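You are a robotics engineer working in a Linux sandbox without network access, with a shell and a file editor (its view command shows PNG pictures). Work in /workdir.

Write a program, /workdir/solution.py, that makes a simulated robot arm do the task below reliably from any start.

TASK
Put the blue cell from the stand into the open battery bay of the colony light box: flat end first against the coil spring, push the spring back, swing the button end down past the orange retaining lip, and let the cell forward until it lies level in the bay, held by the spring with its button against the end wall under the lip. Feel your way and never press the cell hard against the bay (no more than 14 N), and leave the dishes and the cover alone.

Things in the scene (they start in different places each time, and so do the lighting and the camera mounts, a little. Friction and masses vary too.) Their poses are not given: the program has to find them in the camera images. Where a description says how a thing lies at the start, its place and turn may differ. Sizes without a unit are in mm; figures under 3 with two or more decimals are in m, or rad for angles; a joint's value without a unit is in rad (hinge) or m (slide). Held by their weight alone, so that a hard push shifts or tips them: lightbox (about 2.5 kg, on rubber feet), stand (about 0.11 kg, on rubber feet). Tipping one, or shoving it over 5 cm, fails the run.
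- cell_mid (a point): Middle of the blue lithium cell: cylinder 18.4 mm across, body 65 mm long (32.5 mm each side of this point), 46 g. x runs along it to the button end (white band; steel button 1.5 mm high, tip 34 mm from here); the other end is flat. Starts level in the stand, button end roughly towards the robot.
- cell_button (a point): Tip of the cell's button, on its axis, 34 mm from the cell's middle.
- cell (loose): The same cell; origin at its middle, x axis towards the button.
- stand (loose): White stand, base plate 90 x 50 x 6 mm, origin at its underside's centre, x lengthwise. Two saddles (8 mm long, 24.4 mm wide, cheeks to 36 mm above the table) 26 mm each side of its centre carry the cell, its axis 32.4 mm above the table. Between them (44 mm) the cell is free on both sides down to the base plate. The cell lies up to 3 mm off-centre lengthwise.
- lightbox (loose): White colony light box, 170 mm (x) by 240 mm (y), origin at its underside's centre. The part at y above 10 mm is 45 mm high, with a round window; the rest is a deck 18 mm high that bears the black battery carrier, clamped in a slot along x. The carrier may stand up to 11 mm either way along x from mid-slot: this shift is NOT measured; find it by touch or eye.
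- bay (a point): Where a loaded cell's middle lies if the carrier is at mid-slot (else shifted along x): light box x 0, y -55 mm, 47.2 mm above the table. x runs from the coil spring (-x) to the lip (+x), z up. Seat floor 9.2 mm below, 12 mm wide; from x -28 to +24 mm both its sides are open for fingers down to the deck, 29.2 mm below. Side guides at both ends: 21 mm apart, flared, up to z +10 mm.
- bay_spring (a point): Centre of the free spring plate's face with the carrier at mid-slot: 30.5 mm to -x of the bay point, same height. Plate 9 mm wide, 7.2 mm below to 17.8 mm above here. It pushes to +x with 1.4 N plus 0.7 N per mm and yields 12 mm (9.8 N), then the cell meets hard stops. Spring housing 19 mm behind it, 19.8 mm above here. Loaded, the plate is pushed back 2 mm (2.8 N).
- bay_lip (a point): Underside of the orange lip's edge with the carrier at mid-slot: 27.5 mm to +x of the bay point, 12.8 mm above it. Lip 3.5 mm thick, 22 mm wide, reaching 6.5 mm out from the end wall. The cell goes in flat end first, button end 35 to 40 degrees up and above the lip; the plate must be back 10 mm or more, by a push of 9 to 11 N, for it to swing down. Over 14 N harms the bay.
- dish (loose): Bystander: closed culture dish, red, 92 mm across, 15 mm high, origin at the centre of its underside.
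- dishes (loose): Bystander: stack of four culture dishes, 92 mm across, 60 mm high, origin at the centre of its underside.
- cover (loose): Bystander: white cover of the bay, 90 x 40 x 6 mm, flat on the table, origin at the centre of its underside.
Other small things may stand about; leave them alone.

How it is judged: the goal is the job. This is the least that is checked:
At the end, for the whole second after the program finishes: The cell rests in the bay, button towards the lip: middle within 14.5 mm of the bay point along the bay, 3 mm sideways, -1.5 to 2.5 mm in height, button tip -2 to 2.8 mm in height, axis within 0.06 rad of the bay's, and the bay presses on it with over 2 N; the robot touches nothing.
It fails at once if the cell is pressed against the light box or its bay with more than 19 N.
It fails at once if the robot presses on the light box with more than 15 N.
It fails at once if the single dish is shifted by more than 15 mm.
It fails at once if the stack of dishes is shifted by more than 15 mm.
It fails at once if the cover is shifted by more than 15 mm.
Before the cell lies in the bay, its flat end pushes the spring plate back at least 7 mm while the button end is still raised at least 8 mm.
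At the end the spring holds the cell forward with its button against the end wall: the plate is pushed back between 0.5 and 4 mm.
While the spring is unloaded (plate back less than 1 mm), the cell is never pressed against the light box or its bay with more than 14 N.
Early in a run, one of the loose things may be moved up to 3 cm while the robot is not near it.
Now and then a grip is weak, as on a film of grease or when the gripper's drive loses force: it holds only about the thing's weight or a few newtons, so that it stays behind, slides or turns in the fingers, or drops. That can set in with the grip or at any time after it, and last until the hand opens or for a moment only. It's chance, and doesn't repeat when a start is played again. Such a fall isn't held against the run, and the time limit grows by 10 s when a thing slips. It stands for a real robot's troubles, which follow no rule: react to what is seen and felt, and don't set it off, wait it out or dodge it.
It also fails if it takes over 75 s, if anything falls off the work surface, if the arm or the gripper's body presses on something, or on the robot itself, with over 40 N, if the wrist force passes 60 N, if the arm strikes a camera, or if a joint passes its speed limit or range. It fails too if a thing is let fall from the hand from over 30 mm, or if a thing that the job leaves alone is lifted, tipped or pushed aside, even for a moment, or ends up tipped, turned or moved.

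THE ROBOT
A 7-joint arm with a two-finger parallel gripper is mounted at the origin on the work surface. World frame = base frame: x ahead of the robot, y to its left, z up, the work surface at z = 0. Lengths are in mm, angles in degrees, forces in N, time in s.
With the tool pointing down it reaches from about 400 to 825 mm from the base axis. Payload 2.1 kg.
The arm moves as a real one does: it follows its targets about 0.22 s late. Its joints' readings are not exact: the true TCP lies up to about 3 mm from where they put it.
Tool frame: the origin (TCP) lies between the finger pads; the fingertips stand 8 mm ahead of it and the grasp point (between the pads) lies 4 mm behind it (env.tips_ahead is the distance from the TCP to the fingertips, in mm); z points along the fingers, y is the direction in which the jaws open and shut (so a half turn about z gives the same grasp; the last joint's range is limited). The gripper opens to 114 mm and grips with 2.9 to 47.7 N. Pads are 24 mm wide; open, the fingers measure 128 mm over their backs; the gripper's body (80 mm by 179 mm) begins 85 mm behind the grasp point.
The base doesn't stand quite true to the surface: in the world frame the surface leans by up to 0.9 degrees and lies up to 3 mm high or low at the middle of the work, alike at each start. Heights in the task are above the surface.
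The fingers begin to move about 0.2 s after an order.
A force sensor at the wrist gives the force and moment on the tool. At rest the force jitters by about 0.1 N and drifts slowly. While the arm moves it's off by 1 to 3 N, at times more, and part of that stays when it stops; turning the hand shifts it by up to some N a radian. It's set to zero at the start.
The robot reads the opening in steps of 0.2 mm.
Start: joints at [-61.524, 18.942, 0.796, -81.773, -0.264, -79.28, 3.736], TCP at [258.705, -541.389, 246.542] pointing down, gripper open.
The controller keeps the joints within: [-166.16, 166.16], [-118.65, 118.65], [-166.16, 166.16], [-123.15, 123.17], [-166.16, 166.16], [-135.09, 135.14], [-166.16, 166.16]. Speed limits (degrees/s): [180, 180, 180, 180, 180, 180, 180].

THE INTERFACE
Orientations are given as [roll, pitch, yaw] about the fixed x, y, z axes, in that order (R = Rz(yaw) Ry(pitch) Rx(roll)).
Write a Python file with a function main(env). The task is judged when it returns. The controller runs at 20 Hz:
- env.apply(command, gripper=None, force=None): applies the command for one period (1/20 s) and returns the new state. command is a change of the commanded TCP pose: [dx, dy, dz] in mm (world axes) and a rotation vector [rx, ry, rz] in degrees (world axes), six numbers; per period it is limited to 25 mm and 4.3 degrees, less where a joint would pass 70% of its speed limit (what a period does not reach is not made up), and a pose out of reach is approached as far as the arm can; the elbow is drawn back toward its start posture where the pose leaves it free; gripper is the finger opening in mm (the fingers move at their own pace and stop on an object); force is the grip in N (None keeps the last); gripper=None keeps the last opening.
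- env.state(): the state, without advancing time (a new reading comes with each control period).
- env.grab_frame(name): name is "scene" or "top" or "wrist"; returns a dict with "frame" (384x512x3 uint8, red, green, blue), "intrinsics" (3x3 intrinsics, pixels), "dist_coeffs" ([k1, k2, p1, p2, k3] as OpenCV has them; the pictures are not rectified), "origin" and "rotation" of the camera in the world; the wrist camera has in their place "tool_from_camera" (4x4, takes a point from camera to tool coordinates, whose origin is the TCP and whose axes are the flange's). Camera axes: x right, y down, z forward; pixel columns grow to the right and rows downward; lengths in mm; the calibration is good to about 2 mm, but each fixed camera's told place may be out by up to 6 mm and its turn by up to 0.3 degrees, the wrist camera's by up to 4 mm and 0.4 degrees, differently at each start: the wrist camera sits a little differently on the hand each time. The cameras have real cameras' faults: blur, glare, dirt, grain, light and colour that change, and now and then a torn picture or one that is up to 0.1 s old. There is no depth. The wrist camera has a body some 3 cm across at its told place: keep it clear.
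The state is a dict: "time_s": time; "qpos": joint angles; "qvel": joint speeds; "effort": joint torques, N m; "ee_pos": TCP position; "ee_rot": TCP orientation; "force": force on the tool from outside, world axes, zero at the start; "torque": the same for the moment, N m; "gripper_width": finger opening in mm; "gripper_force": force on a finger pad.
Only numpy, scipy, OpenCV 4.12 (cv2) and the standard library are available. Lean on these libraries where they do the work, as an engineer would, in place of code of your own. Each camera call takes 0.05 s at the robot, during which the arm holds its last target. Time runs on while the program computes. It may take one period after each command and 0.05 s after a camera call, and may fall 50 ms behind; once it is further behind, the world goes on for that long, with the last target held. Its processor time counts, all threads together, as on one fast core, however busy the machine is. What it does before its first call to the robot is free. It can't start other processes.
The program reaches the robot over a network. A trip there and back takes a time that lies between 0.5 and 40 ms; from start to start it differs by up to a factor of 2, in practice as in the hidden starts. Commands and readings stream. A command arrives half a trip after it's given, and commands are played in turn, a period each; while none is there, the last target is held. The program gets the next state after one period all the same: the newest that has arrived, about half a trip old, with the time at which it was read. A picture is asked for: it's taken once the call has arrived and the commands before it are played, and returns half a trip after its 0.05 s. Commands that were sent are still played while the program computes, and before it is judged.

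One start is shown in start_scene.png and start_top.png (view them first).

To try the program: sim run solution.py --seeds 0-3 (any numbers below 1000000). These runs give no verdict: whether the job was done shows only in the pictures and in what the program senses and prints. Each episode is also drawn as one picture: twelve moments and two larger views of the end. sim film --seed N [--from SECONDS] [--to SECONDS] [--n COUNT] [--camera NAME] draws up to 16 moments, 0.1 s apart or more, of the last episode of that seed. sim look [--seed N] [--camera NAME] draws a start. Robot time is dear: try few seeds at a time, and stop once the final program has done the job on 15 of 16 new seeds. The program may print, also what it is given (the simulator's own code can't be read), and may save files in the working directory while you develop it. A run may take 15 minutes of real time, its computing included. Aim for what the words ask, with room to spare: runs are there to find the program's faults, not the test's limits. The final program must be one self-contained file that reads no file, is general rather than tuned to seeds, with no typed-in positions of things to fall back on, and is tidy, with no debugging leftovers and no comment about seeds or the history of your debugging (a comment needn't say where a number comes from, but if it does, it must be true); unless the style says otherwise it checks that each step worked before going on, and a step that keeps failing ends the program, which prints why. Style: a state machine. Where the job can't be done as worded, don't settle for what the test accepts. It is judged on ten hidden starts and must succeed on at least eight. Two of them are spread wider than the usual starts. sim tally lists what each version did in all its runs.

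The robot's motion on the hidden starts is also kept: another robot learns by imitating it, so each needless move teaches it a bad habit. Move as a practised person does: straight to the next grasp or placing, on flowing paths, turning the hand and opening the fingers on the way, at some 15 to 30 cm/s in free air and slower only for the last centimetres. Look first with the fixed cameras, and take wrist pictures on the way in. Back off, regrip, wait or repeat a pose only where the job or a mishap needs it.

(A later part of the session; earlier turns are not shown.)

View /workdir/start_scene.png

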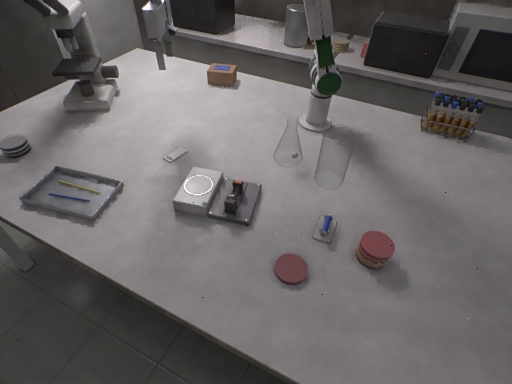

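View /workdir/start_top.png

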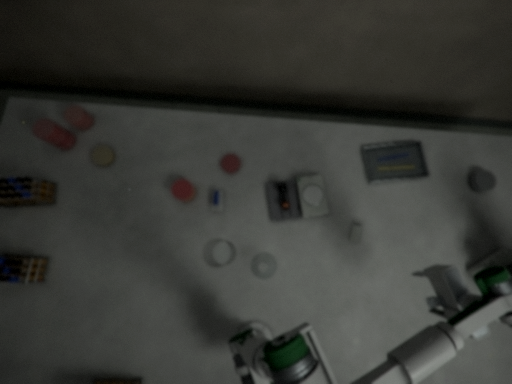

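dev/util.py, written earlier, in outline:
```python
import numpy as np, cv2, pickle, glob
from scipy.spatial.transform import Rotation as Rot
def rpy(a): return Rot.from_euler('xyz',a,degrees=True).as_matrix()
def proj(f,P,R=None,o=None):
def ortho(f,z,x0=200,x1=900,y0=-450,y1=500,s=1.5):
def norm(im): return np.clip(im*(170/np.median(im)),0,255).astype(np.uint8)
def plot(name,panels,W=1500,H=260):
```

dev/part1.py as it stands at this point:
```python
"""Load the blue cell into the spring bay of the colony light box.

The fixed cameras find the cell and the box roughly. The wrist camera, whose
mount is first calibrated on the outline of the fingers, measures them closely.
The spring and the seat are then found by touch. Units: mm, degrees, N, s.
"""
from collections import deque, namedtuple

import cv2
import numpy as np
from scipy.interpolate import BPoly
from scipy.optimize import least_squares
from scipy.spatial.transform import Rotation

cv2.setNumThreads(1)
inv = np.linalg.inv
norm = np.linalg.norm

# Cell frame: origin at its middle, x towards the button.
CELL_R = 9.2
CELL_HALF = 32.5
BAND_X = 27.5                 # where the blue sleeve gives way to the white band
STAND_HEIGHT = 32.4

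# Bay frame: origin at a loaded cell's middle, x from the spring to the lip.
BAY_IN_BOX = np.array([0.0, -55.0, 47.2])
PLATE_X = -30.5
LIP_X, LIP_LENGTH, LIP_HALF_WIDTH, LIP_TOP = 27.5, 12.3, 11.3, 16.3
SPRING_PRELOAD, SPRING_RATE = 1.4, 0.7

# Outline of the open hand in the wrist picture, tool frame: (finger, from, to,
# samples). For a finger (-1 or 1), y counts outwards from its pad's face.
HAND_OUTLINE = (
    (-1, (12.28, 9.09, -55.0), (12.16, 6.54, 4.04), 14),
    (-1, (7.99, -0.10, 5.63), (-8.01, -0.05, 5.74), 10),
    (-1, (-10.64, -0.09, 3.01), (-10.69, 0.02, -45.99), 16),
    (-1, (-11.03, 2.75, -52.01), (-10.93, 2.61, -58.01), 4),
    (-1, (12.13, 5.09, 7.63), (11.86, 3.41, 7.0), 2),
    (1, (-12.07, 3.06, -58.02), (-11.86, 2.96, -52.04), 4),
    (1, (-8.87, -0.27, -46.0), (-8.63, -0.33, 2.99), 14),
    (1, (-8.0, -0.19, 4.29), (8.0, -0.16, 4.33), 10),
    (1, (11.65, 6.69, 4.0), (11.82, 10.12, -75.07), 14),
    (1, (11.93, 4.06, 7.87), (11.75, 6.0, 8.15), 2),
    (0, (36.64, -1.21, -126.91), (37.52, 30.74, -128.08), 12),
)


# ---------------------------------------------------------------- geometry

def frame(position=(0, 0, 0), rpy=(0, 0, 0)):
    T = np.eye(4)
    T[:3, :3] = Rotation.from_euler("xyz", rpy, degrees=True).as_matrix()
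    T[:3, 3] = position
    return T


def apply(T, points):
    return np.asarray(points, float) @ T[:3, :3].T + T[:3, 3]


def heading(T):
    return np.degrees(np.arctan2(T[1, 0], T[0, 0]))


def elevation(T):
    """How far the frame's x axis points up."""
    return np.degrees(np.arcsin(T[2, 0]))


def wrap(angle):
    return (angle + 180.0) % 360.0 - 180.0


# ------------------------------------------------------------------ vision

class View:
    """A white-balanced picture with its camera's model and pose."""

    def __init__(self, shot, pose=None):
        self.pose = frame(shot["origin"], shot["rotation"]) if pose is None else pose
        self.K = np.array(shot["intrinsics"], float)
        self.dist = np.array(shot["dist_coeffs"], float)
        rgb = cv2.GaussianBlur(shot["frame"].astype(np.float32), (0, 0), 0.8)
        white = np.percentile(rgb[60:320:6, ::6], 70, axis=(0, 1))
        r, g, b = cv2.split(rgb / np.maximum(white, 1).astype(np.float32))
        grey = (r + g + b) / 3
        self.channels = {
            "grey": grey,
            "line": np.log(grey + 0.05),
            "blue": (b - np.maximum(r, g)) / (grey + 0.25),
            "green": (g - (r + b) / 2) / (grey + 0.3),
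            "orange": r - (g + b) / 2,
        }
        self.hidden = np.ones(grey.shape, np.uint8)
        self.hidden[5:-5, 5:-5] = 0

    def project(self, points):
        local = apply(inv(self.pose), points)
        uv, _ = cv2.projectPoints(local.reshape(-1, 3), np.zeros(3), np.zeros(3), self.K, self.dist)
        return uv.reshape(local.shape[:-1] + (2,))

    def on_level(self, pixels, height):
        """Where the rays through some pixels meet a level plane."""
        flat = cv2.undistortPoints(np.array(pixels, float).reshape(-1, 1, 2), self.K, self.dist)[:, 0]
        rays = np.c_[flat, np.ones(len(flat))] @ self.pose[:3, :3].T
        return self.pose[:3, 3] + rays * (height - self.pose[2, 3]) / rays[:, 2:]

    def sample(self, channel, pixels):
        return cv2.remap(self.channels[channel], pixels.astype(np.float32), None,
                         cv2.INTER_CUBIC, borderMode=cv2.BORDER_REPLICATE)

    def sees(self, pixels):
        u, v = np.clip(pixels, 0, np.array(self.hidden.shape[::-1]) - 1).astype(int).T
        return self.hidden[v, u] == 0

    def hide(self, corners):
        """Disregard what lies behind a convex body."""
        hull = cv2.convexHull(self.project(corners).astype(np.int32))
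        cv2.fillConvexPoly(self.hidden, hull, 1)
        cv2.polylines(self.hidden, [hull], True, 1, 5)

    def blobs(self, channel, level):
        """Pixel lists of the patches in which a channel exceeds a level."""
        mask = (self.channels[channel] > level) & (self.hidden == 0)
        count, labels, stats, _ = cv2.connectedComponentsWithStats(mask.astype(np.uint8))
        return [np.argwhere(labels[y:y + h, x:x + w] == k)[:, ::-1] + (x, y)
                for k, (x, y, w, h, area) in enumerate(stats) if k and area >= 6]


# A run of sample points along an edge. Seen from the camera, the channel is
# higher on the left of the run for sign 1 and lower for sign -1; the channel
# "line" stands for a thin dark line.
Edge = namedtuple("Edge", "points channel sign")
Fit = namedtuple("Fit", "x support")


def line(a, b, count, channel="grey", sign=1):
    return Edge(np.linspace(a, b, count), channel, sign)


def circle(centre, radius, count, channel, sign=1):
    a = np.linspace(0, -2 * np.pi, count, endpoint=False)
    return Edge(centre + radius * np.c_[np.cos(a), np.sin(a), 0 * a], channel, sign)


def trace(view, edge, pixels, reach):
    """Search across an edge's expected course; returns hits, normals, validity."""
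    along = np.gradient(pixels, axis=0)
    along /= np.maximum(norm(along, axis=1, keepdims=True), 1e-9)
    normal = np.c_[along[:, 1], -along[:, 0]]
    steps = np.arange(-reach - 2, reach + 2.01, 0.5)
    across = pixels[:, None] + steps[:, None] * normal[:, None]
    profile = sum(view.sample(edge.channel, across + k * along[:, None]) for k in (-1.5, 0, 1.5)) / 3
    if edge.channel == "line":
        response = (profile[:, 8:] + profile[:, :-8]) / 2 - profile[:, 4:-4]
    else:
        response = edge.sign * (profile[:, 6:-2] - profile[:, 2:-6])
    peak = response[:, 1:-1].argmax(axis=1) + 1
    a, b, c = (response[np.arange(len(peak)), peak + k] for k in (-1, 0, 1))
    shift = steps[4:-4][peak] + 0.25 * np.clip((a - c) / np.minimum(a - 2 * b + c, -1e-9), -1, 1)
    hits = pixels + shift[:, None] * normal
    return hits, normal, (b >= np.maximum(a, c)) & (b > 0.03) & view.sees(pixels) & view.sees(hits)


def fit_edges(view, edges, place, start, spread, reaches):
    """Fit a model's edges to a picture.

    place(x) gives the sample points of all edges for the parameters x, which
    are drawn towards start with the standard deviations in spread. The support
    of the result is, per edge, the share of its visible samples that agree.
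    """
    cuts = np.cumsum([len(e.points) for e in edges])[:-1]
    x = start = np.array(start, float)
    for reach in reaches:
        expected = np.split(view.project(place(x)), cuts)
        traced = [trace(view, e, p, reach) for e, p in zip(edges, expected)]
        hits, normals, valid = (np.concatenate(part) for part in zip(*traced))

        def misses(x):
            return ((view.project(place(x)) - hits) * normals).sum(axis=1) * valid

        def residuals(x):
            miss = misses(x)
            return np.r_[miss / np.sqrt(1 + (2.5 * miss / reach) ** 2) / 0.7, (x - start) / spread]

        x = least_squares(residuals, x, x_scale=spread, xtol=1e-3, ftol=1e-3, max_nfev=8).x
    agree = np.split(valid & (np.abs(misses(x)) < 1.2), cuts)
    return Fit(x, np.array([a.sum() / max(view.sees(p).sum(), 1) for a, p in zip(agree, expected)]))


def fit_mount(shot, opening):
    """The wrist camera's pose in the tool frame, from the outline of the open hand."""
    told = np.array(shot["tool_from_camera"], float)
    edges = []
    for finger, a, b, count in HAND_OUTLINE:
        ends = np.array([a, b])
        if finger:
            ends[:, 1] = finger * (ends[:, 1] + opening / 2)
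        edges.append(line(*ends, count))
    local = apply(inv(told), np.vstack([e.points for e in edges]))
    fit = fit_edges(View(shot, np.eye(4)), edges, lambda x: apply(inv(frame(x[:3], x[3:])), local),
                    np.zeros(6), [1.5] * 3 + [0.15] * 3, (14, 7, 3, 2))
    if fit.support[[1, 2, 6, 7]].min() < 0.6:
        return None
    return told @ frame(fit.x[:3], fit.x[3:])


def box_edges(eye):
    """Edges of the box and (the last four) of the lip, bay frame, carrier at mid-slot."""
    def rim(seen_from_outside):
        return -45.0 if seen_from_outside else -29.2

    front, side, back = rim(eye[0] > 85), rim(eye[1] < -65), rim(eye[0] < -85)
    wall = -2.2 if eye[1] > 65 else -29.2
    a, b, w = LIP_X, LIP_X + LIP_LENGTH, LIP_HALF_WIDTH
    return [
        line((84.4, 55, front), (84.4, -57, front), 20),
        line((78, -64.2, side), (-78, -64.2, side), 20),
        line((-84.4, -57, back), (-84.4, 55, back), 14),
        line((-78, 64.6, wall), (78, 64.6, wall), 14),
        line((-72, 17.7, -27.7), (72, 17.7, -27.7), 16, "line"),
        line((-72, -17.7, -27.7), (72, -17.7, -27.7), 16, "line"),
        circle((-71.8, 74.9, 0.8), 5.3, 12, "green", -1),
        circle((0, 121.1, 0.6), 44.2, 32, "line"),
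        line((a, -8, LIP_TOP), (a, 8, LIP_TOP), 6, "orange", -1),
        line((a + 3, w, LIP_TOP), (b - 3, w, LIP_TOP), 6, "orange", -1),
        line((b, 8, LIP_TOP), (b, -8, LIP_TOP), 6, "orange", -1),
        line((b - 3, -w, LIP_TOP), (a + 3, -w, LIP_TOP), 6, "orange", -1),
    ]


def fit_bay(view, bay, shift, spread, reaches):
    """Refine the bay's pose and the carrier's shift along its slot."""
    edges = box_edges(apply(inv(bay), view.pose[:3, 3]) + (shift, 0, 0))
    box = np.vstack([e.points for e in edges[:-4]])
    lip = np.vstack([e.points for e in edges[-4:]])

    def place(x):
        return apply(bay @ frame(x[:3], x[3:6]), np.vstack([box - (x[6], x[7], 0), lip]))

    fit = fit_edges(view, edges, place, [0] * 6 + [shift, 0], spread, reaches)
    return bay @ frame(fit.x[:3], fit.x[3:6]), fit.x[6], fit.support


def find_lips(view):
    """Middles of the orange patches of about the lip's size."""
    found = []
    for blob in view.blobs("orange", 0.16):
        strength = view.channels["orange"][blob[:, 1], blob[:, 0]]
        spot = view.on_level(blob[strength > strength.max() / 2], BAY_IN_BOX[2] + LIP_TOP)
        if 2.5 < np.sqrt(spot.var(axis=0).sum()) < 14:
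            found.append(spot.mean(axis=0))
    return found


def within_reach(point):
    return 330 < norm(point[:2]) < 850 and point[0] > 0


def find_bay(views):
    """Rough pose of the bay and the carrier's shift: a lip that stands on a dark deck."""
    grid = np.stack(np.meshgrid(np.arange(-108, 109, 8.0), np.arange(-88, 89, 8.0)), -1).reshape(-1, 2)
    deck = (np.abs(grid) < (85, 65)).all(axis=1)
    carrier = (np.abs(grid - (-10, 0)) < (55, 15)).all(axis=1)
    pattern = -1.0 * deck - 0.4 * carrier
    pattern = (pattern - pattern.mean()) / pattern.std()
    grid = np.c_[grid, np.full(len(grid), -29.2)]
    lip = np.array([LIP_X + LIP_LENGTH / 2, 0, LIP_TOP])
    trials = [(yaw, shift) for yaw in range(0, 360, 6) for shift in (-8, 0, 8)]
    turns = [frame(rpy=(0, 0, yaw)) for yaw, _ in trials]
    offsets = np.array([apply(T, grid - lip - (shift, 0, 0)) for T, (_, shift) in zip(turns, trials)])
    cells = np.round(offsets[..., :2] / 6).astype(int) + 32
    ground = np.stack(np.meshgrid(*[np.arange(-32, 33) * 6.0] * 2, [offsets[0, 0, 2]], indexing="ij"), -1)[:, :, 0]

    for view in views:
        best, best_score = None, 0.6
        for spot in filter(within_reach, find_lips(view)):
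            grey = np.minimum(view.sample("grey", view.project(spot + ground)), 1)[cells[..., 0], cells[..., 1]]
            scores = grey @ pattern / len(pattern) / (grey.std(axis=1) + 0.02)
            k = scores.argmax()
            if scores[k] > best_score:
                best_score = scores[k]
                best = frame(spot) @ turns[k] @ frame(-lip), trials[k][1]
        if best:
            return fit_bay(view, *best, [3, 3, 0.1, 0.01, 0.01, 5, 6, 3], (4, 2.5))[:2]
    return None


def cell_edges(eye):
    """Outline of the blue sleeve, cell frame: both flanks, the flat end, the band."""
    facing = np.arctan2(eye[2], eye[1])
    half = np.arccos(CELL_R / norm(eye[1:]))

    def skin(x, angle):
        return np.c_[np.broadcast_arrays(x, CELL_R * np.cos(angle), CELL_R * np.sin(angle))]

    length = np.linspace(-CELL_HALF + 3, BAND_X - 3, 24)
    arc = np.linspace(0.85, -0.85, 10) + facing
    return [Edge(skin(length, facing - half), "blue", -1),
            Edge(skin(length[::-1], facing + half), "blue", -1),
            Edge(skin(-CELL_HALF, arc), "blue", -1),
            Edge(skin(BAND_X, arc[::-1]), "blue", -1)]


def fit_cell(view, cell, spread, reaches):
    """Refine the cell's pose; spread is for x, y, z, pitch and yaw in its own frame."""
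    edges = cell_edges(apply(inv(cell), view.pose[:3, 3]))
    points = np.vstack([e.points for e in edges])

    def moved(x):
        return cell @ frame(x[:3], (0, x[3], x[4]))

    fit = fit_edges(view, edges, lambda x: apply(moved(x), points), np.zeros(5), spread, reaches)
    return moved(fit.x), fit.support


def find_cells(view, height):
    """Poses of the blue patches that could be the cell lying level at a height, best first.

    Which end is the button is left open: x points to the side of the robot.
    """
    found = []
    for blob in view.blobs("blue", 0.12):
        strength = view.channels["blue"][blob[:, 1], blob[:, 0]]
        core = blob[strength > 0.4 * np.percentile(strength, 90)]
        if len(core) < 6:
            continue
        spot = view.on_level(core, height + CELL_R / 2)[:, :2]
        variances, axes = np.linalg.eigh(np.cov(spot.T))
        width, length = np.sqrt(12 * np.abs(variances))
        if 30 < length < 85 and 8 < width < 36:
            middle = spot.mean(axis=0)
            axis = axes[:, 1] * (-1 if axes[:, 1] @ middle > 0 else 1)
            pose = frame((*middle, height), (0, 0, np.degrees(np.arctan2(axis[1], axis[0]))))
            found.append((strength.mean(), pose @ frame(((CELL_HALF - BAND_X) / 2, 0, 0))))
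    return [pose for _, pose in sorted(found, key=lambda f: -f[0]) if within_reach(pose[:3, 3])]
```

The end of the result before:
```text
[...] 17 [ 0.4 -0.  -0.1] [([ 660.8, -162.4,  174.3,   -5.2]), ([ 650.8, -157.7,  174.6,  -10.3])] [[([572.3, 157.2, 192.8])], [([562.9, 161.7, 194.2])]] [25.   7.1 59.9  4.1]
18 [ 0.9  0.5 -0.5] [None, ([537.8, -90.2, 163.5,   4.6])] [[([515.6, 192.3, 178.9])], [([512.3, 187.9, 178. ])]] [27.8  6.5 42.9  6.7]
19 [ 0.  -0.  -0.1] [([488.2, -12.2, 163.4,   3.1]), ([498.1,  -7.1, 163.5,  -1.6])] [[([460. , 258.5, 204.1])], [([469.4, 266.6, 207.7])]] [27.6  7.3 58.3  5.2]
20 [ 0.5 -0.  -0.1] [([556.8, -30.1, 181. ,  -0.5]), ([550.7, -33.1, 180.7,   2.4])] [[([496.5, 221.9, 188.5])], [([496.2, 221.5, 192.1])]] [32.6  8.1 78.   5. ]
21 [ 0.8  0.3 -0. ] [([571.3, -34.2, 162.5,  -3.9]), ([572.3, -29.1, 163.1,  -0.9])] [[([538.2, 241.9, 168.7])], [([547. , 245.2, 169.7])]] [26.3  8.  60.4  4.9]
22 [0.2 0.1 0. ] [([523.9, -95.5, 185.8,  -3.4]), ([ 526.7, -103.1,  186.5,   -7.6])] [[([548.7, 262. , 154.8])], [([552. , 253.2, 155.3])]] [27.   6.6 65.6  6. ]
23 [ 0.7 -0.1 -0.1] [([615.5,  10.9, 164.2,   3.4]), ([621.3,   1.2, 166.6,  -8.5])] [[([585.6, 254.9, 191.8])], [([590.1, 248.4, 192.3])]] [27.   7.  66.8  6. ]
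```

```bash
cd /workdir/dev; cat > t2.py <<'E'
import pickle,glob,time
from part1 import *
from util import norm as nm
np.set_printoptions(suppress=True,precision=2,linewidth=170)
fs=sorted(glob.glob('start_*.pkl'));G,V=pickle.load(open('fing.pkl','rb'))
ims=[]
for k in range(24):
    d=pickle.load(open(fs[k],'rb'));vs=[View(d['scene']),View(d['top'])]
    b,s=find_bay(vs[1:]);out=[]
    for v in vs:
        u,w=v.project(apply(b,[[33,0,16]]))[0].astype(int);out.append(v.channels['orange'][w-7:w+8,u-7:u+8].max())
        out.append(len(find_lips(v)))
        c=find_cells(v,32.4)[0];u,w=v.project(c[:3,3][None])[0].astype(int);out.append(v.channels['blue'][w-7:w+8,u-7:u+8].max())
    print(k,np.array(out))
    if k in (4,6,9,10,18,2):
        u,w=vs[0].project(apply(b,[[0,0,16]]))[0].astype(int);ims.append(cv2.resize(d['scene']['frame'][w-35:w+45,u-45:u+45],None,fx=3,fy=3))
row=[]
for k in (5,18):
    d=pickle.load(open(fs[k],'rb'));m=fit_mount(d['wrist'],113.56);v=View(d['wrist'],m)
    im=cv2.resize(nm(d['wrist']['frame']),None,fx=3,fy=3,interpolation=cv2.INTER_CUBIC)
    for f,a,b,n in HAND_OUTLINE:
        e=np.linspace(a,b,n)
        if f:e[:,1]=f*(e[:,1]+56.78)
        for p in v.project(e): cv2.circle(im,tuple(((p+.5)*3).astype(int)),1,(0,255,0),-1)
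    row.append(np.pad(im[600:1050],((0,0),(0,84),(0,0))))
    x=inv(d['wrist']['tool_from_camera'])@m;print(x[:3,3],Rotation.from_matrix(x[:3,:3]).as_rotvec(degrees=True),V[k])
cv2.imwrite('p.png',np.vstack([np.hstack(ims)]+row)[...,::-1])
E
python3 t2.py
```

View /workdir/dev/p.png

```text
0 [ 0.41 10.    0.47  0.27  2.    0.27]
1 [0.41 9.   0.42 0.33 3.   0.27]
2 [0.42 1.   0.36 0.35 4.   0.36]
3 [0.42 2.   0.44 0.32 2.   0.22]
4 [0.32 6.   0.34 0.3  2.   0.26]
5 [0.43 6.   0.43 0.29 1.   0.28]
6 [0.3  4.   0.42 0.43 5.   0.58]
7 [0.45 1.   0.54 0.34 4.   0.3 ]
8 [0.36 2.   0.4  0.26 1.   0.29]
9 [0.3  8.   0.34 0.25 2.   0.35]
10 [0.38 5.   0.46 0.25 7.   0.25]
11 [0.44 6.   0.43 0.29 2.   0.28]
12 [0.33 8.   0.48 0.32 3.   0.37]
13 [0.41 9.   0.42 0.31 2.   0.37]
14 [0.34 2.   0.4  0.37 2.   0.36]
15 [0.45 3.   0.51 0.29 3.   0.34]
16 [0.44 3.   0.52 0.23 1.   0.29]
17 [0.38 6.   0.43 0.27 3.   0.32]
18 [0.28 8.   0.37 0.19 2.   0.34]
19 [0.37 8.   0.4  0.31 5.   0.32]
20 [0.28 8.   0.47 0.31 5.   0.4 ]
21 [0.41 9.   0.46 0.3  3.   0.3 ]
22 [0.37 2.   0.41 0.3  4.   0.39]
23 [0.5  1.   0.58 0.36 2.   0.37]
[-0.26  3.66 -1.37] [-0.06 -0.04 -0.1 ] [-0.93  2.47 -0.3  -0.39 -0.1  -0.25]
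[ 0.17 -1.62  0.61] [ 0.14  0.01 -0.03] [-0.71 -2.14  1.13  0.01  0.06 -0.15]
```

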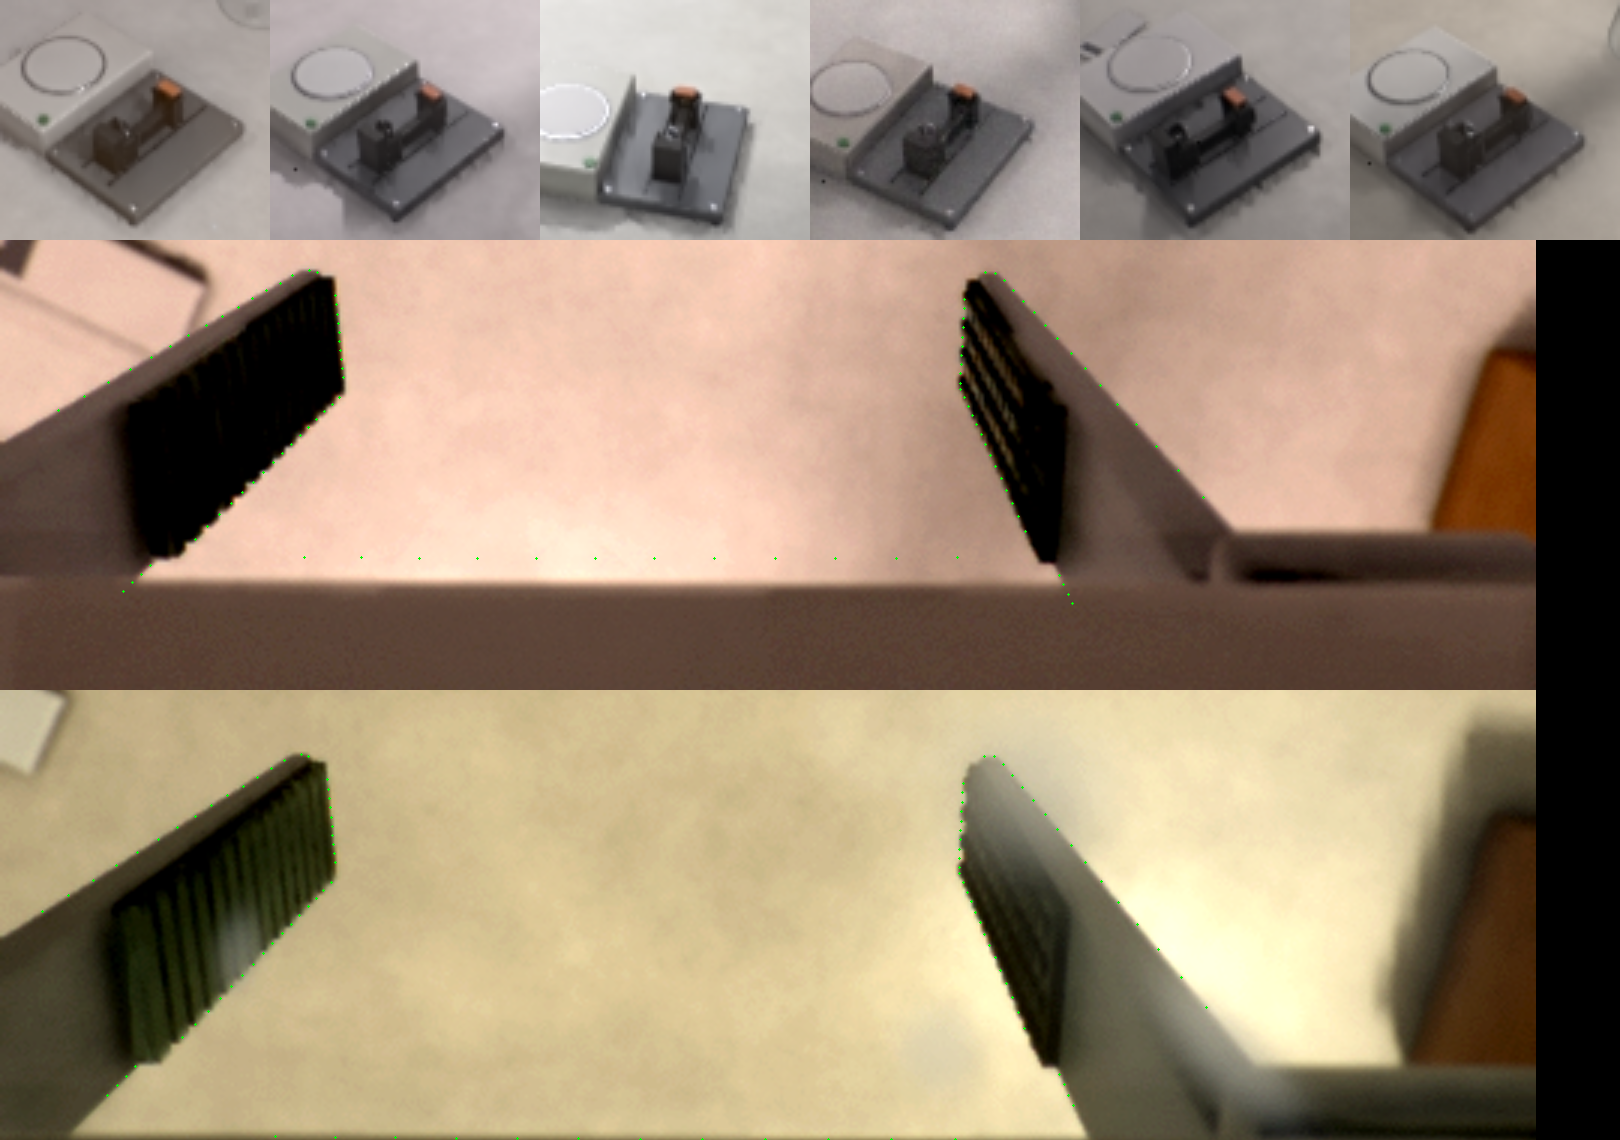

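```bash
cd /workdir/dev; sed -i 's/(14, 7, 3, 2))/(28, 16, 7, 3, 2))/; s/view.blobs("orange", 0.16)/view.blobs("orange", 0.11)/; s/view.blobs("blue", 0.12)/view.blobs("blue", 0.1)/' part1.py; sed 's/^            if scores\[k\] > best_score:/            print("  sc",spot.round(),scores[k].round(2),end="")\n&/' part1.py > part1d.py; sed 's/part1/part1d/' t1.py > t1d.py; python3 t1d.py | sed 's/array//g' | cut -c1-230
```

```text
  sc [546. -61.  64.] 0.71  sc [557. -58.  63.] 0.810 [ 0.6 -0.  -0. ] [([577.8, -72.5, 160.2,   8.3]), ([585.6, -68.5, 160.7,   9.5])] [[([555.5, 255.1, 182.5])], [([570.4, 255.8, 184. ])]] [38.2  9.3 62.1  5.2]
  sc [601. -45.  64.] 0.79  sc [588. -39.  64.] 0.851 [ 0.5 -0.  -0. ] [([632.2, -35.3, 197.6,  -3.2]), ([616.1, -29.7, 197.9,  -0.1])] [[([601.5, 236.7, 182.3])], [([594.9, 245.2, 186.6])]] [34.6 12.5 64.1  5.6]
  sc [534. -13.  64.] 0.82  sc [534. -20.  64.] 0.842 [ 0.5 -0.  -0. ] [([564.2, -22.8, 163.6,   2. ]), ([570.7, -30.2, 164. ,  -2.9])] [[([554.5, 258.4, 167.7])], [([562.5, 252.6, 167.1])]] [31.   7.7 58.2  5.1]
  sc [ 516. -146.   64.] 0.79  sc [ 510. -154.   64.] 0.783 [ 0.5 -0.  -0. ] [([ 547.9, -145.3,  183.2,   -8.7]), ([ 539.3, -151.5,  183.9,   -5.8])] [[([536.4, 168.7, 192.6])], [([536.3, 164.4, 196.3])]] [29.5  6.5 60.5  5.8]
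  sc [477. -77.  64.] 0.54  sc [474. -75.  64.] 0.84 [0.5 0.1 0.1] [None, ([502.2, -83.9, 162.5,   7.2])] [[([404.1, 233.3, 200. ])], [([410.2, 235.1, 201.8])]] [33.7  6.1 40.3  5. ]
  sc [539. -70.  64.] 0.8  sc [535. -68.  64.] 0.835 [0.6 0.1 0.1] [([572.2, -75.3, 171.3,  -8.1]), ([565.6, -72.4, 171.2,  -6.3])] [[([476.9, 176.6, 154.4])], [([475.7, 175.2, 153.9])]] [32.   6.1 54.6  6. ]
  sc [457. -18.  64.] 0.56  sc [446. -23.  64.] 0.786 [ 0.5 -0.  -0.1] [None, ([482.9, -15.7, 191.2,   4.2])] [[([475.6, 221.1, 158. ])], [([470.2, 216.4, 158.3])]] [30.1  7.3 43.  13.4]
  sc [520. -40.  64.] 0.82  sc [520. -44.  64.] 0.827 [ 0.4 -0.1 -0.1] [([552.2, -46.4, 168.8,  -4.5]), ([557. , -51.2, 169.6,  -9.5])] [[([526.5, 151.8, 197.2])], [([528.4, 147.5, 196.9])]] [31.2  6.4 64.   5.7]
  sc [ 416. -147.   64.] 0.72  sc [ 417. -150.   64.] 0.828 [0.5 0.  0. ] [([ 447.4, -139.7,  191.1,    4.2]), ([ 445.9, -143.9,  191.2,    8.3])] [[([431.7, 210.3, 153.5])], [([440.3, 204.9, 153.5])]] [31.1  7.8 61.6  6.5]
  sc [480. -82.  64.] 0.59  sc [472. -84.  64.] 0.829 [ 0.5 -0.  -0. ] [None, ([510.2, -88.1, 174.4,   8.3])] [[([492.9, 238. , 189.7])], [([488.4, 235. , 194.9])]] [27.5  6.5 44.3  6.7]
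  sc [ 581. -154.   64.] 0.57  sc [ 575. -152.   64.] 0.7810 [ 0.2 -0.  -0.1] [None, ([ 602.1, -161.3,  161.2,   -2.8])] [[([625.8,  84.7, 204.5])], [([622.8,  89.8, 207.7])]] [31.   6.8 45.2 11. ]
  sc [555.   7.  64.] 0.81  sc [559.   9.  64.] 0.8411 [0.4 0.  0. ] [([586.6,   1.8, 170. ,  -8.2]), ([595.5,   2.1, 170.4, -13. ])] [[([540.7, 262.8, 201.5])], [([549.6, 266.1, 206. ])]] [29.4  8.1 59.7  7.3]
  sc [426.  37.  64.] 0.7  sc [419.  37.  64.] 0.8212 [0.7 0.  0. ] [([459. ,  29.9, 166.8,  -3.3]), ([455.3,  29.6, 167.6,  -9.1])] [[([402. , 284.7, 201.3])], [([395.3, 289.5, 201.8])]] [43.   7.2 59.4  6.6]
  sc [ 593. -193.   64.] 0.72  sc [ 587. -199.   64.] 0.8213 [0.4 0.  0. ] [([ 625.2, -200.5,  165.4,    1.7]), ([ 615.5, -204.8,  165.9,    4.2])] [[([495.6, 142. , 177.1])], [([494.8, 133.9, 174.6])]] [31.7  7.4 56.5  4.5]
  sc [ 530. -185.   64.] 0.6  sc [ 516. -199.   64.] 0.8314 [ 0.3 -0.1 -0. ] [([ 563.1, -188.6,  173.9,    2.6]), ([ 553.6, -205. ,  174.1,   -3.2])] [[([466.8, 144.9, 154.5])], [([456.6, 131.8, 152.9])]] [28.6  5.7 60.3  5.8]
  sc [ 601. -102.   64.] 0.67  sc [ 596. -102.   64.] 0.8315 [ 0.6 -0.  -0. ] [([ 632.7, -112.1,  161.6,    0.8]), ([ 633.4, -112.4,  163.7,   -7.8])] [[([524.2, 165.6, 176.5])], [([522.5, 167. , 176. ])]] [30.2  6.6 60.   5. ]
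  sc [624. -50.  64.] 0.77  sc [618. -48.  63.] 0.8216 [0.9 0.  0.1] [([655.3, -40.7, 194.4,   2. ]), ([654.2, -39.5, 194.4,  -0.9])] [[([606. , 291.1, 178.7])], [([606. , 294.3, 177.8])]] [27.2  6.2 63.7  5. ]
  sc [ 628. -159.   64.] 0.78  sc [ 613. -154.   64.] 0.8517 [ 0.4 -0.  -0.1] [([ 660.8, -162.4,  174.3,   -5.2]), ([ 646.6, -157.3,  174.6,   -6. ])] [[([572.3, 157.2, 192.8])], [([562.9, 161.7, 194.2])]] [25.3  5.5 52.8  4.2]
  sc [511. -74.  64.] 0.59  sc [502. -80.  64.] 0.8118 [ 0.9  0.5 -0.5] [None, ([537.8, -90.2, 163.5,   4.5])] [[([515.6, 192.3, 178.9])], [([512.3, 187.9, 178. ])]] [29.8  7.  44.   6.7]
  sc [456.  -2.  64.] 0.81  sc [462.   3.  64.] 0.8219 [ 0.  -0.  -0.1] [([488.2, -12.2, 163.4,   3.1]), ([498.2,  -7.2, 163.6,  -1.7])] [[([460. , 258.5, 204.1])], [([470. , 266.8, 206.3])]] [28.8  6.4 58.5  5.1]
  sc [525. -31.  64.] 0.61  sc [521. -34.  64.] 0.8420 [ 0.5 -0.  -0.1] [([556.8, -30.1, 181. ,  -0.6]), ([550.7, -33.1, 180.7,   2.4])] [[([496.5, 221.9, 188.5])], [([496. , 221.4, 193.2])]] [27.1  6.3 66.9  5.9]
  sc [540. -24.  64.] 0.69  sc [545. -20.  64.] 0.8621 [ 0.8  0.3 -0. ] [([571.3, -34.2, 162.5,  -3.9]), ([581.5, -31.9, 163.1, -10.4])] [[([538.2, 241.9, 168.7])], [([547.2, 245.3, 171.2])]] [33.8  7.3 65.3  5.9]
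  sc [491. -98.  64.] 0.83  sc [ 488. -106.   64.] 0.7822 [0.2 0.1 0. ] [([523.9, -95.5, 185.8,  -3.4]), ([ 526.7, -102.8,  186.6,   -7.6])] [[([548.7, 262. , 154.8])], [([552. , 253.2, 155.3])]] [31.6  7.4 66.   6.8]
  sc [583.  20.  64.] 0.67  sc [650. -10.  64.] 0.73  sc [584.  12.  63.] 0.7423 [ 0.7 -0.1 -0.1] [([615.5,  10.9, 164.2,   3.4]), ([621.3,   1.2, 166.6,  -8.5])] [[([585.6, 254.9, 191.8])], [([589.3, 248.5, 191.5])]] [34.7  6.5 6
```

```bash
cd /workdir/dev; python3 - <<'E'
s=open('part1.py').read()
s=s.replace('''    """Middles of the orange patches of about the lip's size."""''','''    """Middle and colour strength of each orange patch of about the lip's size."""''')
s=s.replace('''        if 2.5 < np.sqrt(spot.var(axis=0).sum()) < 14:
            found.append(spot.mean(axis=0))''','''        if 2.5 < np.sqrt(spot.var(axis=0).sum()) < 14 and within_reach(spot[0]):
            found.append((spot.mean(axis=0), strength.max()))''')
a=s.index('    for view in views:\n        best, best_score');b=s.index('def cell_edges')
s=s[:a]+'''    found = []
    for view in views:
        candidates = []
        for spot, strength in find_lips(view):
            grey = np.minimum(view.sample("grey", view.project(spot + ground)), 1)[cells[..., 0], cells[..., 1]]
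            scores = grey @ pattern / len(pattern) / (grey.std(axis=1) + 0.02)
            k = scores.argmax()
            if scores[k] > 0.45:
                candidates.append((scores[k] + strength, frame(spot) @ turns[k] @ frame(-lip), trials[k][1]))
        if candidates:
            score, bay, shift = max(candidates, key=lambda c: c[0])
            bay, shift, _ = fit_bay(view, bay, shift, [1, 1, 0.1, 0.01, 0.01, 5, 6, 3], (4, 2.5))
            found.append((score, bay, shift))
    if not found:
        return None
    found.sort(key=lambda f: -f[0])
    return blend([bay for _, bay, _ in found]), found[0][2]


'''+s[b:]
s=s.replace('''# ------------------------------------------------------------------ vision
''','''def blend(poses):
    """The mean of the poses that agree with the first."""
    near = np.array([T for T in poses if norm(T[:3, 3] - poses[0][:3, 3]) < 35
                     and T[:3, 0] @ poses[0][:3, 0] > 0.95])
    mean = frame(near[:, :3, 3].mean(axis=0))
    mean[:3, :3] = Rotation.from_matrix(near[:, :3, :3]).mean().as_matrix()
    return mean


# ------------------------------------------------------------------ vision
''')
open('part1.py','w').write(s)
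E
cat > part2.py <<'E'


# ------------------------------------------------------------------- robot

DT = 0.05
START_POSE = frame((258.705, -541.389, 246.542), (180, 0, -64.47))
GRASP_POINT = frame((0, 0, -4))


class Failure(Exception):
    """The job cannot go on."""


class Arm:
    """Keeps track of the commanded pose and moves it along smooth paths."""

    def __init__(self, env):
        self.env = env
        self.target = START_POSE
        self.recent = deque([env.state()], maxlen=4)
        self.opening = self.grip = None

    @property
    def state(self):
        return self.recent[-1]

    @property
    def pose(self):
        return frame(self.state["ee_pos"], self.state["ee_rot"])

    def force(self, count=2):
        return np.mean([s["force"] for s in list(self.recent)[-count:]], axis=0)

    def speed(self):
        a, b = self.recent[max(len(self.recent) - 3, 0)], self.state
        return norm(np.subtract(b["ee_pos"], a["ee_pos"])) / max(b["time_s"] - a["time_s"], DT)

    def step(self, target=None):
        target = self.target if target is None else target
        turn = Rotation.from_matrix(target[:3, :3] @ self.target[:3, :3].T).as_rotvec(degrees=True)
        command = np.r_[target[:3, 3] - self.target[:3, 3], turn]
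        self.target = target
        self.recent.append(self.env.apply(command, self.opening, self.grip))

    def hold(self, seconds):
        for _ in range(round(seconds / DT)):
            self.step()

    def settle(self, slower_than=8.0):
        self.hold(0.2)
        for _ in range(20):
            if self.speed() < slower_than:
                break
            self.step()

    def path(self, goal, via=(), speed=250.0, turn_rate=50.0, turned_by=1.0):
        """Poses, one per period, along a Bezier curve from the present target to the goal.

        The hand has finished turning after the share turned_by of the way.
        """
        points = np.array([self.target[:3, 3], *via, goal[:3, 3]])
        curve = BPoly(points[:, None], [0, 1])(np.linspace(0, 1, 100))
        run = np.r_[0, np.cumsum(norm(np.diff(curve, axis=0), axis=1) + 1e-9)]
        start, end = (Rotation.from_matrix(T[:3, :3]).as_euler("xyz", degrees=True) for T in (self.target, goal))
        turn = wrap(end - start)
        ramp = min(0.55, np.sqrt(run[-1] / 450.0) + 0.1)
        cruise = max(run[-1] / speed, 1.3 * norm(turn) / turn_rate / turned_by, ramp)
        t = np.arange(DT / 2, cruise + ramp, DT)
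        rate = np.sin(np.pi / 2 * np.clip(np.minimum(t, cruise + ramp - t) / ramp, 0, 1)) ** 2
        for share in np.cumsum(rate) / rate.sum():
            position = [np.interp(share * run[-1], run, axis) for axis in curve.T]
            turned = np.sin(np.pi / 2 * min(share / turned_by, 1.0))
            yield frame(position, start + turn * turned)

    def move(self, goal, via=(), **pace):
        for pose in self.path(goal, via, **pace):
            self.step(pose)


def raised(T, height):
    return frame((0, 0, height)) @ T


# --------------------------------------------------------------------- job

LEAN = 15.0
ENTRY_ANGLE = 36.0
HEEL = np.array([-CELL_HALF, 0, CELL_R])
HEEL_Z = CELL_R + 1.5
PUSH = 11.0


def in_bay(x, y, z, angle):
    """Pose of the cell, bay frame, with its heel at a point and its button end raised."""
    return frame((x, y, z), (0, -angle, 0)) @ frame(-HEEL)


class Job:
    def __init__(self, env):
        self.env = env
        self.arm = Arm(env)

    def fixed_views(self):
        return [View(self.env.grab_frame(name)) for name in ("scene", "top")]

    def wrist_view(self, holding=None):
        shot = self.env.grab_frame("wrist")
        self.arm.recent.append(self.env.state())
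        tool = self.arm.pose
        view = View(shot, tool @ self.mount)
        half = self.arm.state["gripper_width"] / 2
        for side in (-1, 1):
            view.hide(apply(tool, [(x, side * (half + y), z) for x in (-12, 12)
                                   for y, z in ((0, 6), (6.5, 8), (0, -90), (11, -90))]))
        view.hidden[315:] = 1
        return view

    def run(self):
        arm = self.arm
        self.mount = fit_mount(self.env.grab_frame("wrist"), arm.state["gripper_width"])
        views = self.fixed_views()
        cell = blend([c[0] for c in (find_cells(v, STAND_HEIGHT) for v in views) if c])
        hand = frame(rpy=(0, 0, 180)) @ frame(rpy=(180, -LEAN, 0)) @ inv(GRASP_POINT)
        hover = raised(cell @ hand, 50)
        a, b = arm.target[:3, 3], hover[:3, 3]
        mid = (a + b) / 2
        mid[:2] *= max(1, 600 / norm(mid[:2]))
        mid[2] = a[2]
        arm.opening = 50
        arm.move(hover, [mid, b + (0, -20, 90)], speed=300)
        arm.settle()
        view = self.wrist_view()
        rough = cell
        cell = find_cells(view, STAND_HEIGHT)[0]
        cell, support = fit_cell(view, cell, [4, 4, 3, 0.5, 4], (6, 3, 2))
        print("cell", rough[:3, 3], cell[:3, 3], heading(cell), elevation(cell), support)
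        self.free_force = arm.force(4)
        goal = cell @ hand
        arm.opening = 34
        arm.move(goal, [raised(goal, 25)[:3, 3]], speed=100)
        arm.hold(0.1)
        arm.opening, arm.grip = 10, 40
        arm.hold(0.05)
        self.bay, self.shift = find_bay(self.fixed_views())
        arm.hold(0.4)
        print("grip", arm.state["gripper_width"], arm.state["gripper_force"], arm.force())
        view = self.wrist_view()
        seen, support = fit_cell(view, cell, [2, 2, 2, 0.5, 1], (4, 2))
        print("in hand", (inv(arm.pose) @ cell)[:3, 3], (inv(arm.pose) @ seen)[:3, 3], support)
        held = inv(arm.pose) @ cell
        held = frame((held[0, 3], 0, held[2, 3])) @ frame(rpy=(180, 0, 0)) @ frame(rpy=(0, LEAN, 0)) @ frame(rpy=(0, 0, 180))
        print(held, inv(hand))

        def tool_for(*q):
            return self.bay @ in_bay(*q) @ inv(held)

        hover = tool_for(PLATE_X + 5, -35, 55, ENTRY_ANGLE)
        a, b = arm.target[:3, 3], hover[:3, 3]
        arm.move(hover, [a + (0, 0, 70), a + (0, 0, 100), b + 0.3 * (a - b) + (0, 0, 50)], speed=250)
        arm.settle()
        view = self.wrist_view()
        seen, support = fit_cell(view, arm.pose @ held, [2, 1, 2, 2, 0.5], (4, 2))
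        print("in hand", (inv(arm.pose) @ seen)[:3, 3], elevation(seen), support)
        view.hide(apply(seen, [(x, y, z) for x in (-33, 34) for y in (-9.2, 9.2) for z in (-7, 7)]))
        lip = apply(self.bay, (LIP_X + LIP_LENGTH / 2, 0, LIP_TOP))
        spot = min(find_lips(view), key=lambda f: norm(f[0] - lip))[0]
        print("lip", spot - lip)
        self.bay, self.shift, support = fit_bay(view, frame(spot - lip) @ self.bay, self.shift,
                                                [5, 5, 3, 0.5, 0.5, 3, 8, 0.7], (12, 6, 3, 2))
        print("bay", self.bay[:3, 3], Rotation.from_matrix(self.bay[:3, :3]).as_euler("xyz", degrees=True), self.shift, support)
        self.env.note = dict(bay=self.bay, held=held, mount=self.mount)
        q = np.array([PLATE_X + 5, 0, HEEL_Z, ENTRY_ANGLE])
        goal = tool_for(*q)
        arm.move(goal, [raised(goal, 42)[:3, 3], raised(goal, 30)[:3, 3]], speed=90)
        arm.settle()
        zero = arm.force(4)

        def felt(n=2):
            return (arm.force(n) - zero) @ self.bay[:3, :3]

        def heel():
            return apply(inv(self.bay) @ arm.pose @ held, HEEL)

        def go():
            f = felt()
            q[1] += 0.03 * np.sign(f[1]) * max(abs(f[1]) - 1, 0)
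            arm.step(tool_for(*q))

        plate = []
        while q[0] > PLATE_X - 16:
            f = felt(1)[0]
            if 3 < f < 8:
                plate.append(heel()[0] + (f - SPRING_PRELOAD) / SPRING_RATE)
            if f > 10.7:
                break
            q[0] -= DT * (10 if f < 6 else 2)
            go()
        plate = np.median(plate)
        print("plate", plate, heel(), felt())
        q[0] = plate - PUSH
        for _ in range(8):
            go()
        for u in np.linspace(0, 1, 60):
            q[3] = ENTRY_ANGLE * np.cos(np.pi / 2 * u) ** 2
            go()
            if norm(felt()) > 13.5:
                print("abort", q, felt())
                return
        for _ in range(8):
            go()
        while q[0] < plate - 2.6:
            q[0] += DT * 10
            go()
        for _ in range(8):
            go()
        f0 = felt()[2]
        while felt()[2] < f0 + 4 and q[2] > 4:
            q[2] -= DT * 3
            go()
        print("floor", heel(), felt())
        arm.opening = 32
        arm.hold(0.5)
        arm.move(raised(arm.target, 60), speed=150)
        arm.settle()
        self.wrist_view()


def main(env):
    Job(env).run()
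E
cat > wrap.py <<'E'


import pickle as _pk, glob as _gl, traceback as _tb
_main = main
class _Env:
    def __init__(s, env): s.e=env; s.log=[]; s.pics=[]; s.tips_ahead=env.tips_ahead; s.note={}
    def state(s): return s.e.state()
    def apply(s,c,g=None,f=None):
        c,g,f=_meddle(s,c,g,f)
        st=s.e.apply(c,g,f); s.log.append((np.array(c),g,f,st)); return st
    def grab_frame(s,n):
        f=s.e.grab_frame(n); s.pics.append((n,f,s.e.state())); return f
def _meddle(s,c,g,f): return c,g,f
def main(env):
    np.set_printoptions(suppress=True,precision=2,linewidth=170)
    e=_Env(env)
    try: _main(e)
    except Exception: print(_tb.format_exc())
    k=len(_gl.glob('/workdir/dev/runs/*.pkl')); n='/workdir/dev/runs/r%03d_%d.pkl'%(k,int(e.pics[0][1]['frame'].sum())%1000)
    _pk.dump((e.log,e.pics,e.note),open(n,'wb')); print(n)
E
cat > show.py <<'E'
import sys,pickle,glob
from util import plot
from part1 import *
def load(k): return pickle.load(open(glob.glob('/workdir/dev/runs/r%03d_*'%k)[0],'rb'))
if __name__=='__main__':
  log,pics,note=load(int(sys.argv[1]));t0=float(sys.argv[2]);t1=float(sys.argv[3]) if len(sys.argv)>3 else 999
  T=frame((258.705, -541.389, 246.542), (180, 0, -64.47));rows=[];B=note['bay'];H=note['held']
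  for c,g,f,s in log:
    T=T.copy();T[:3,3]+=c[:3];T[:3,:3]=Rotation.from_rotvec(c[3:],degrees=True).as_matrix()@T[:3,:3]
    C=inv(B)@T@H;M=inv(B)@frame(s['ee_pos'],s['ee_rot'])@H
    rows.append([s['time_s'],*apply(C,(-32.5,0,9.2)),elevation(C),*apply(M,(-32.5,0,9.2)),elevation(M),*(s['force']@B[:3,:3]),s['gripper_width'],s['gripper_force'],*(s['torque']@B[:3,:3])])
  A=np.array(rows);A=A[(A[:,0]>t0)&(A[:,0]<t1)];t=A[:,0]
  plot('p.png',[('x',t,np.clip(A[:,[1,5]],-50,-20)),('y, z-10',t,np.clip(A[:,[2,6,3,7]]-[0,0,10,10],-5,5)),('angle',t,A[:,[4,8]]),('F',t,A[:,9:12]),('w,gf',t,A[:,12:14])],H=230)
E
mkdir -p runs; cat part1.py part2.py wrap.py > try.py; cd ..; sim run dev/try.py --seeds 2
```

```text
seed 2: ran (23.29 s, 0.06 s of it while the program computed)
  peaks (forces smoothed over 0.04 s; joint_speed as a share of its limit): {'wrist_N': 13.44, 'joint_speed': 0.32}
  printed:
    cell [558.62 255.51  32.4 ] [556.32 256.11  24.74] 165.07135967001494 -0.0204994344170296 [0.62 0.21 1.   1.  ]
    grip 16.198999999999998 39.68088313937187 [-0.69 -0.1  -0.38]
    in hand [ 0.1  -1.85 -4.75] [ 0.87 -2.42 -3.82] [1. 0. 0. 1.]
    [[-0.97 -0.    0.26  0.1 ]
     [-0.    1.   -0.    0.  ]
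     [-0.26 -0.   -0.97 -4.75]
     [ 0.    0.    0.    1.  ]] [[-0.97  0.    0.26 -0.  ]
     [ 0.    1.    0.    0.  ]
     [-0.26  0.   -0.97 -4.  ]
     [ 0.    0.    0.    1.  ]]
    in hand [ 1.19 -0.89 -4.79] 35.20016445561682 [0. 1. 0. 1.]
    lip [-1.74 -6.31  0.  ]
    bay [579.38 -23.01  47.37] [ -0.14   0.32 163.53] 2.4233271559352825 [1.   1.   0.93 0.5  0.56 1.   0.17 0.38 1.   1.   0.   1.  ]
    plate -25.43345948729666 [-35.29  -0.54   9.19] [10.63 -0.3  -2.31]
    floor [-30.8   -0.1   11.31] [ -5.67  -1.16 -12.62]
    /workdir/dev/runs/r000_597.pkl
seed 2 drawn, picture: /workdir/pics/film_26_2.png
1 run
```

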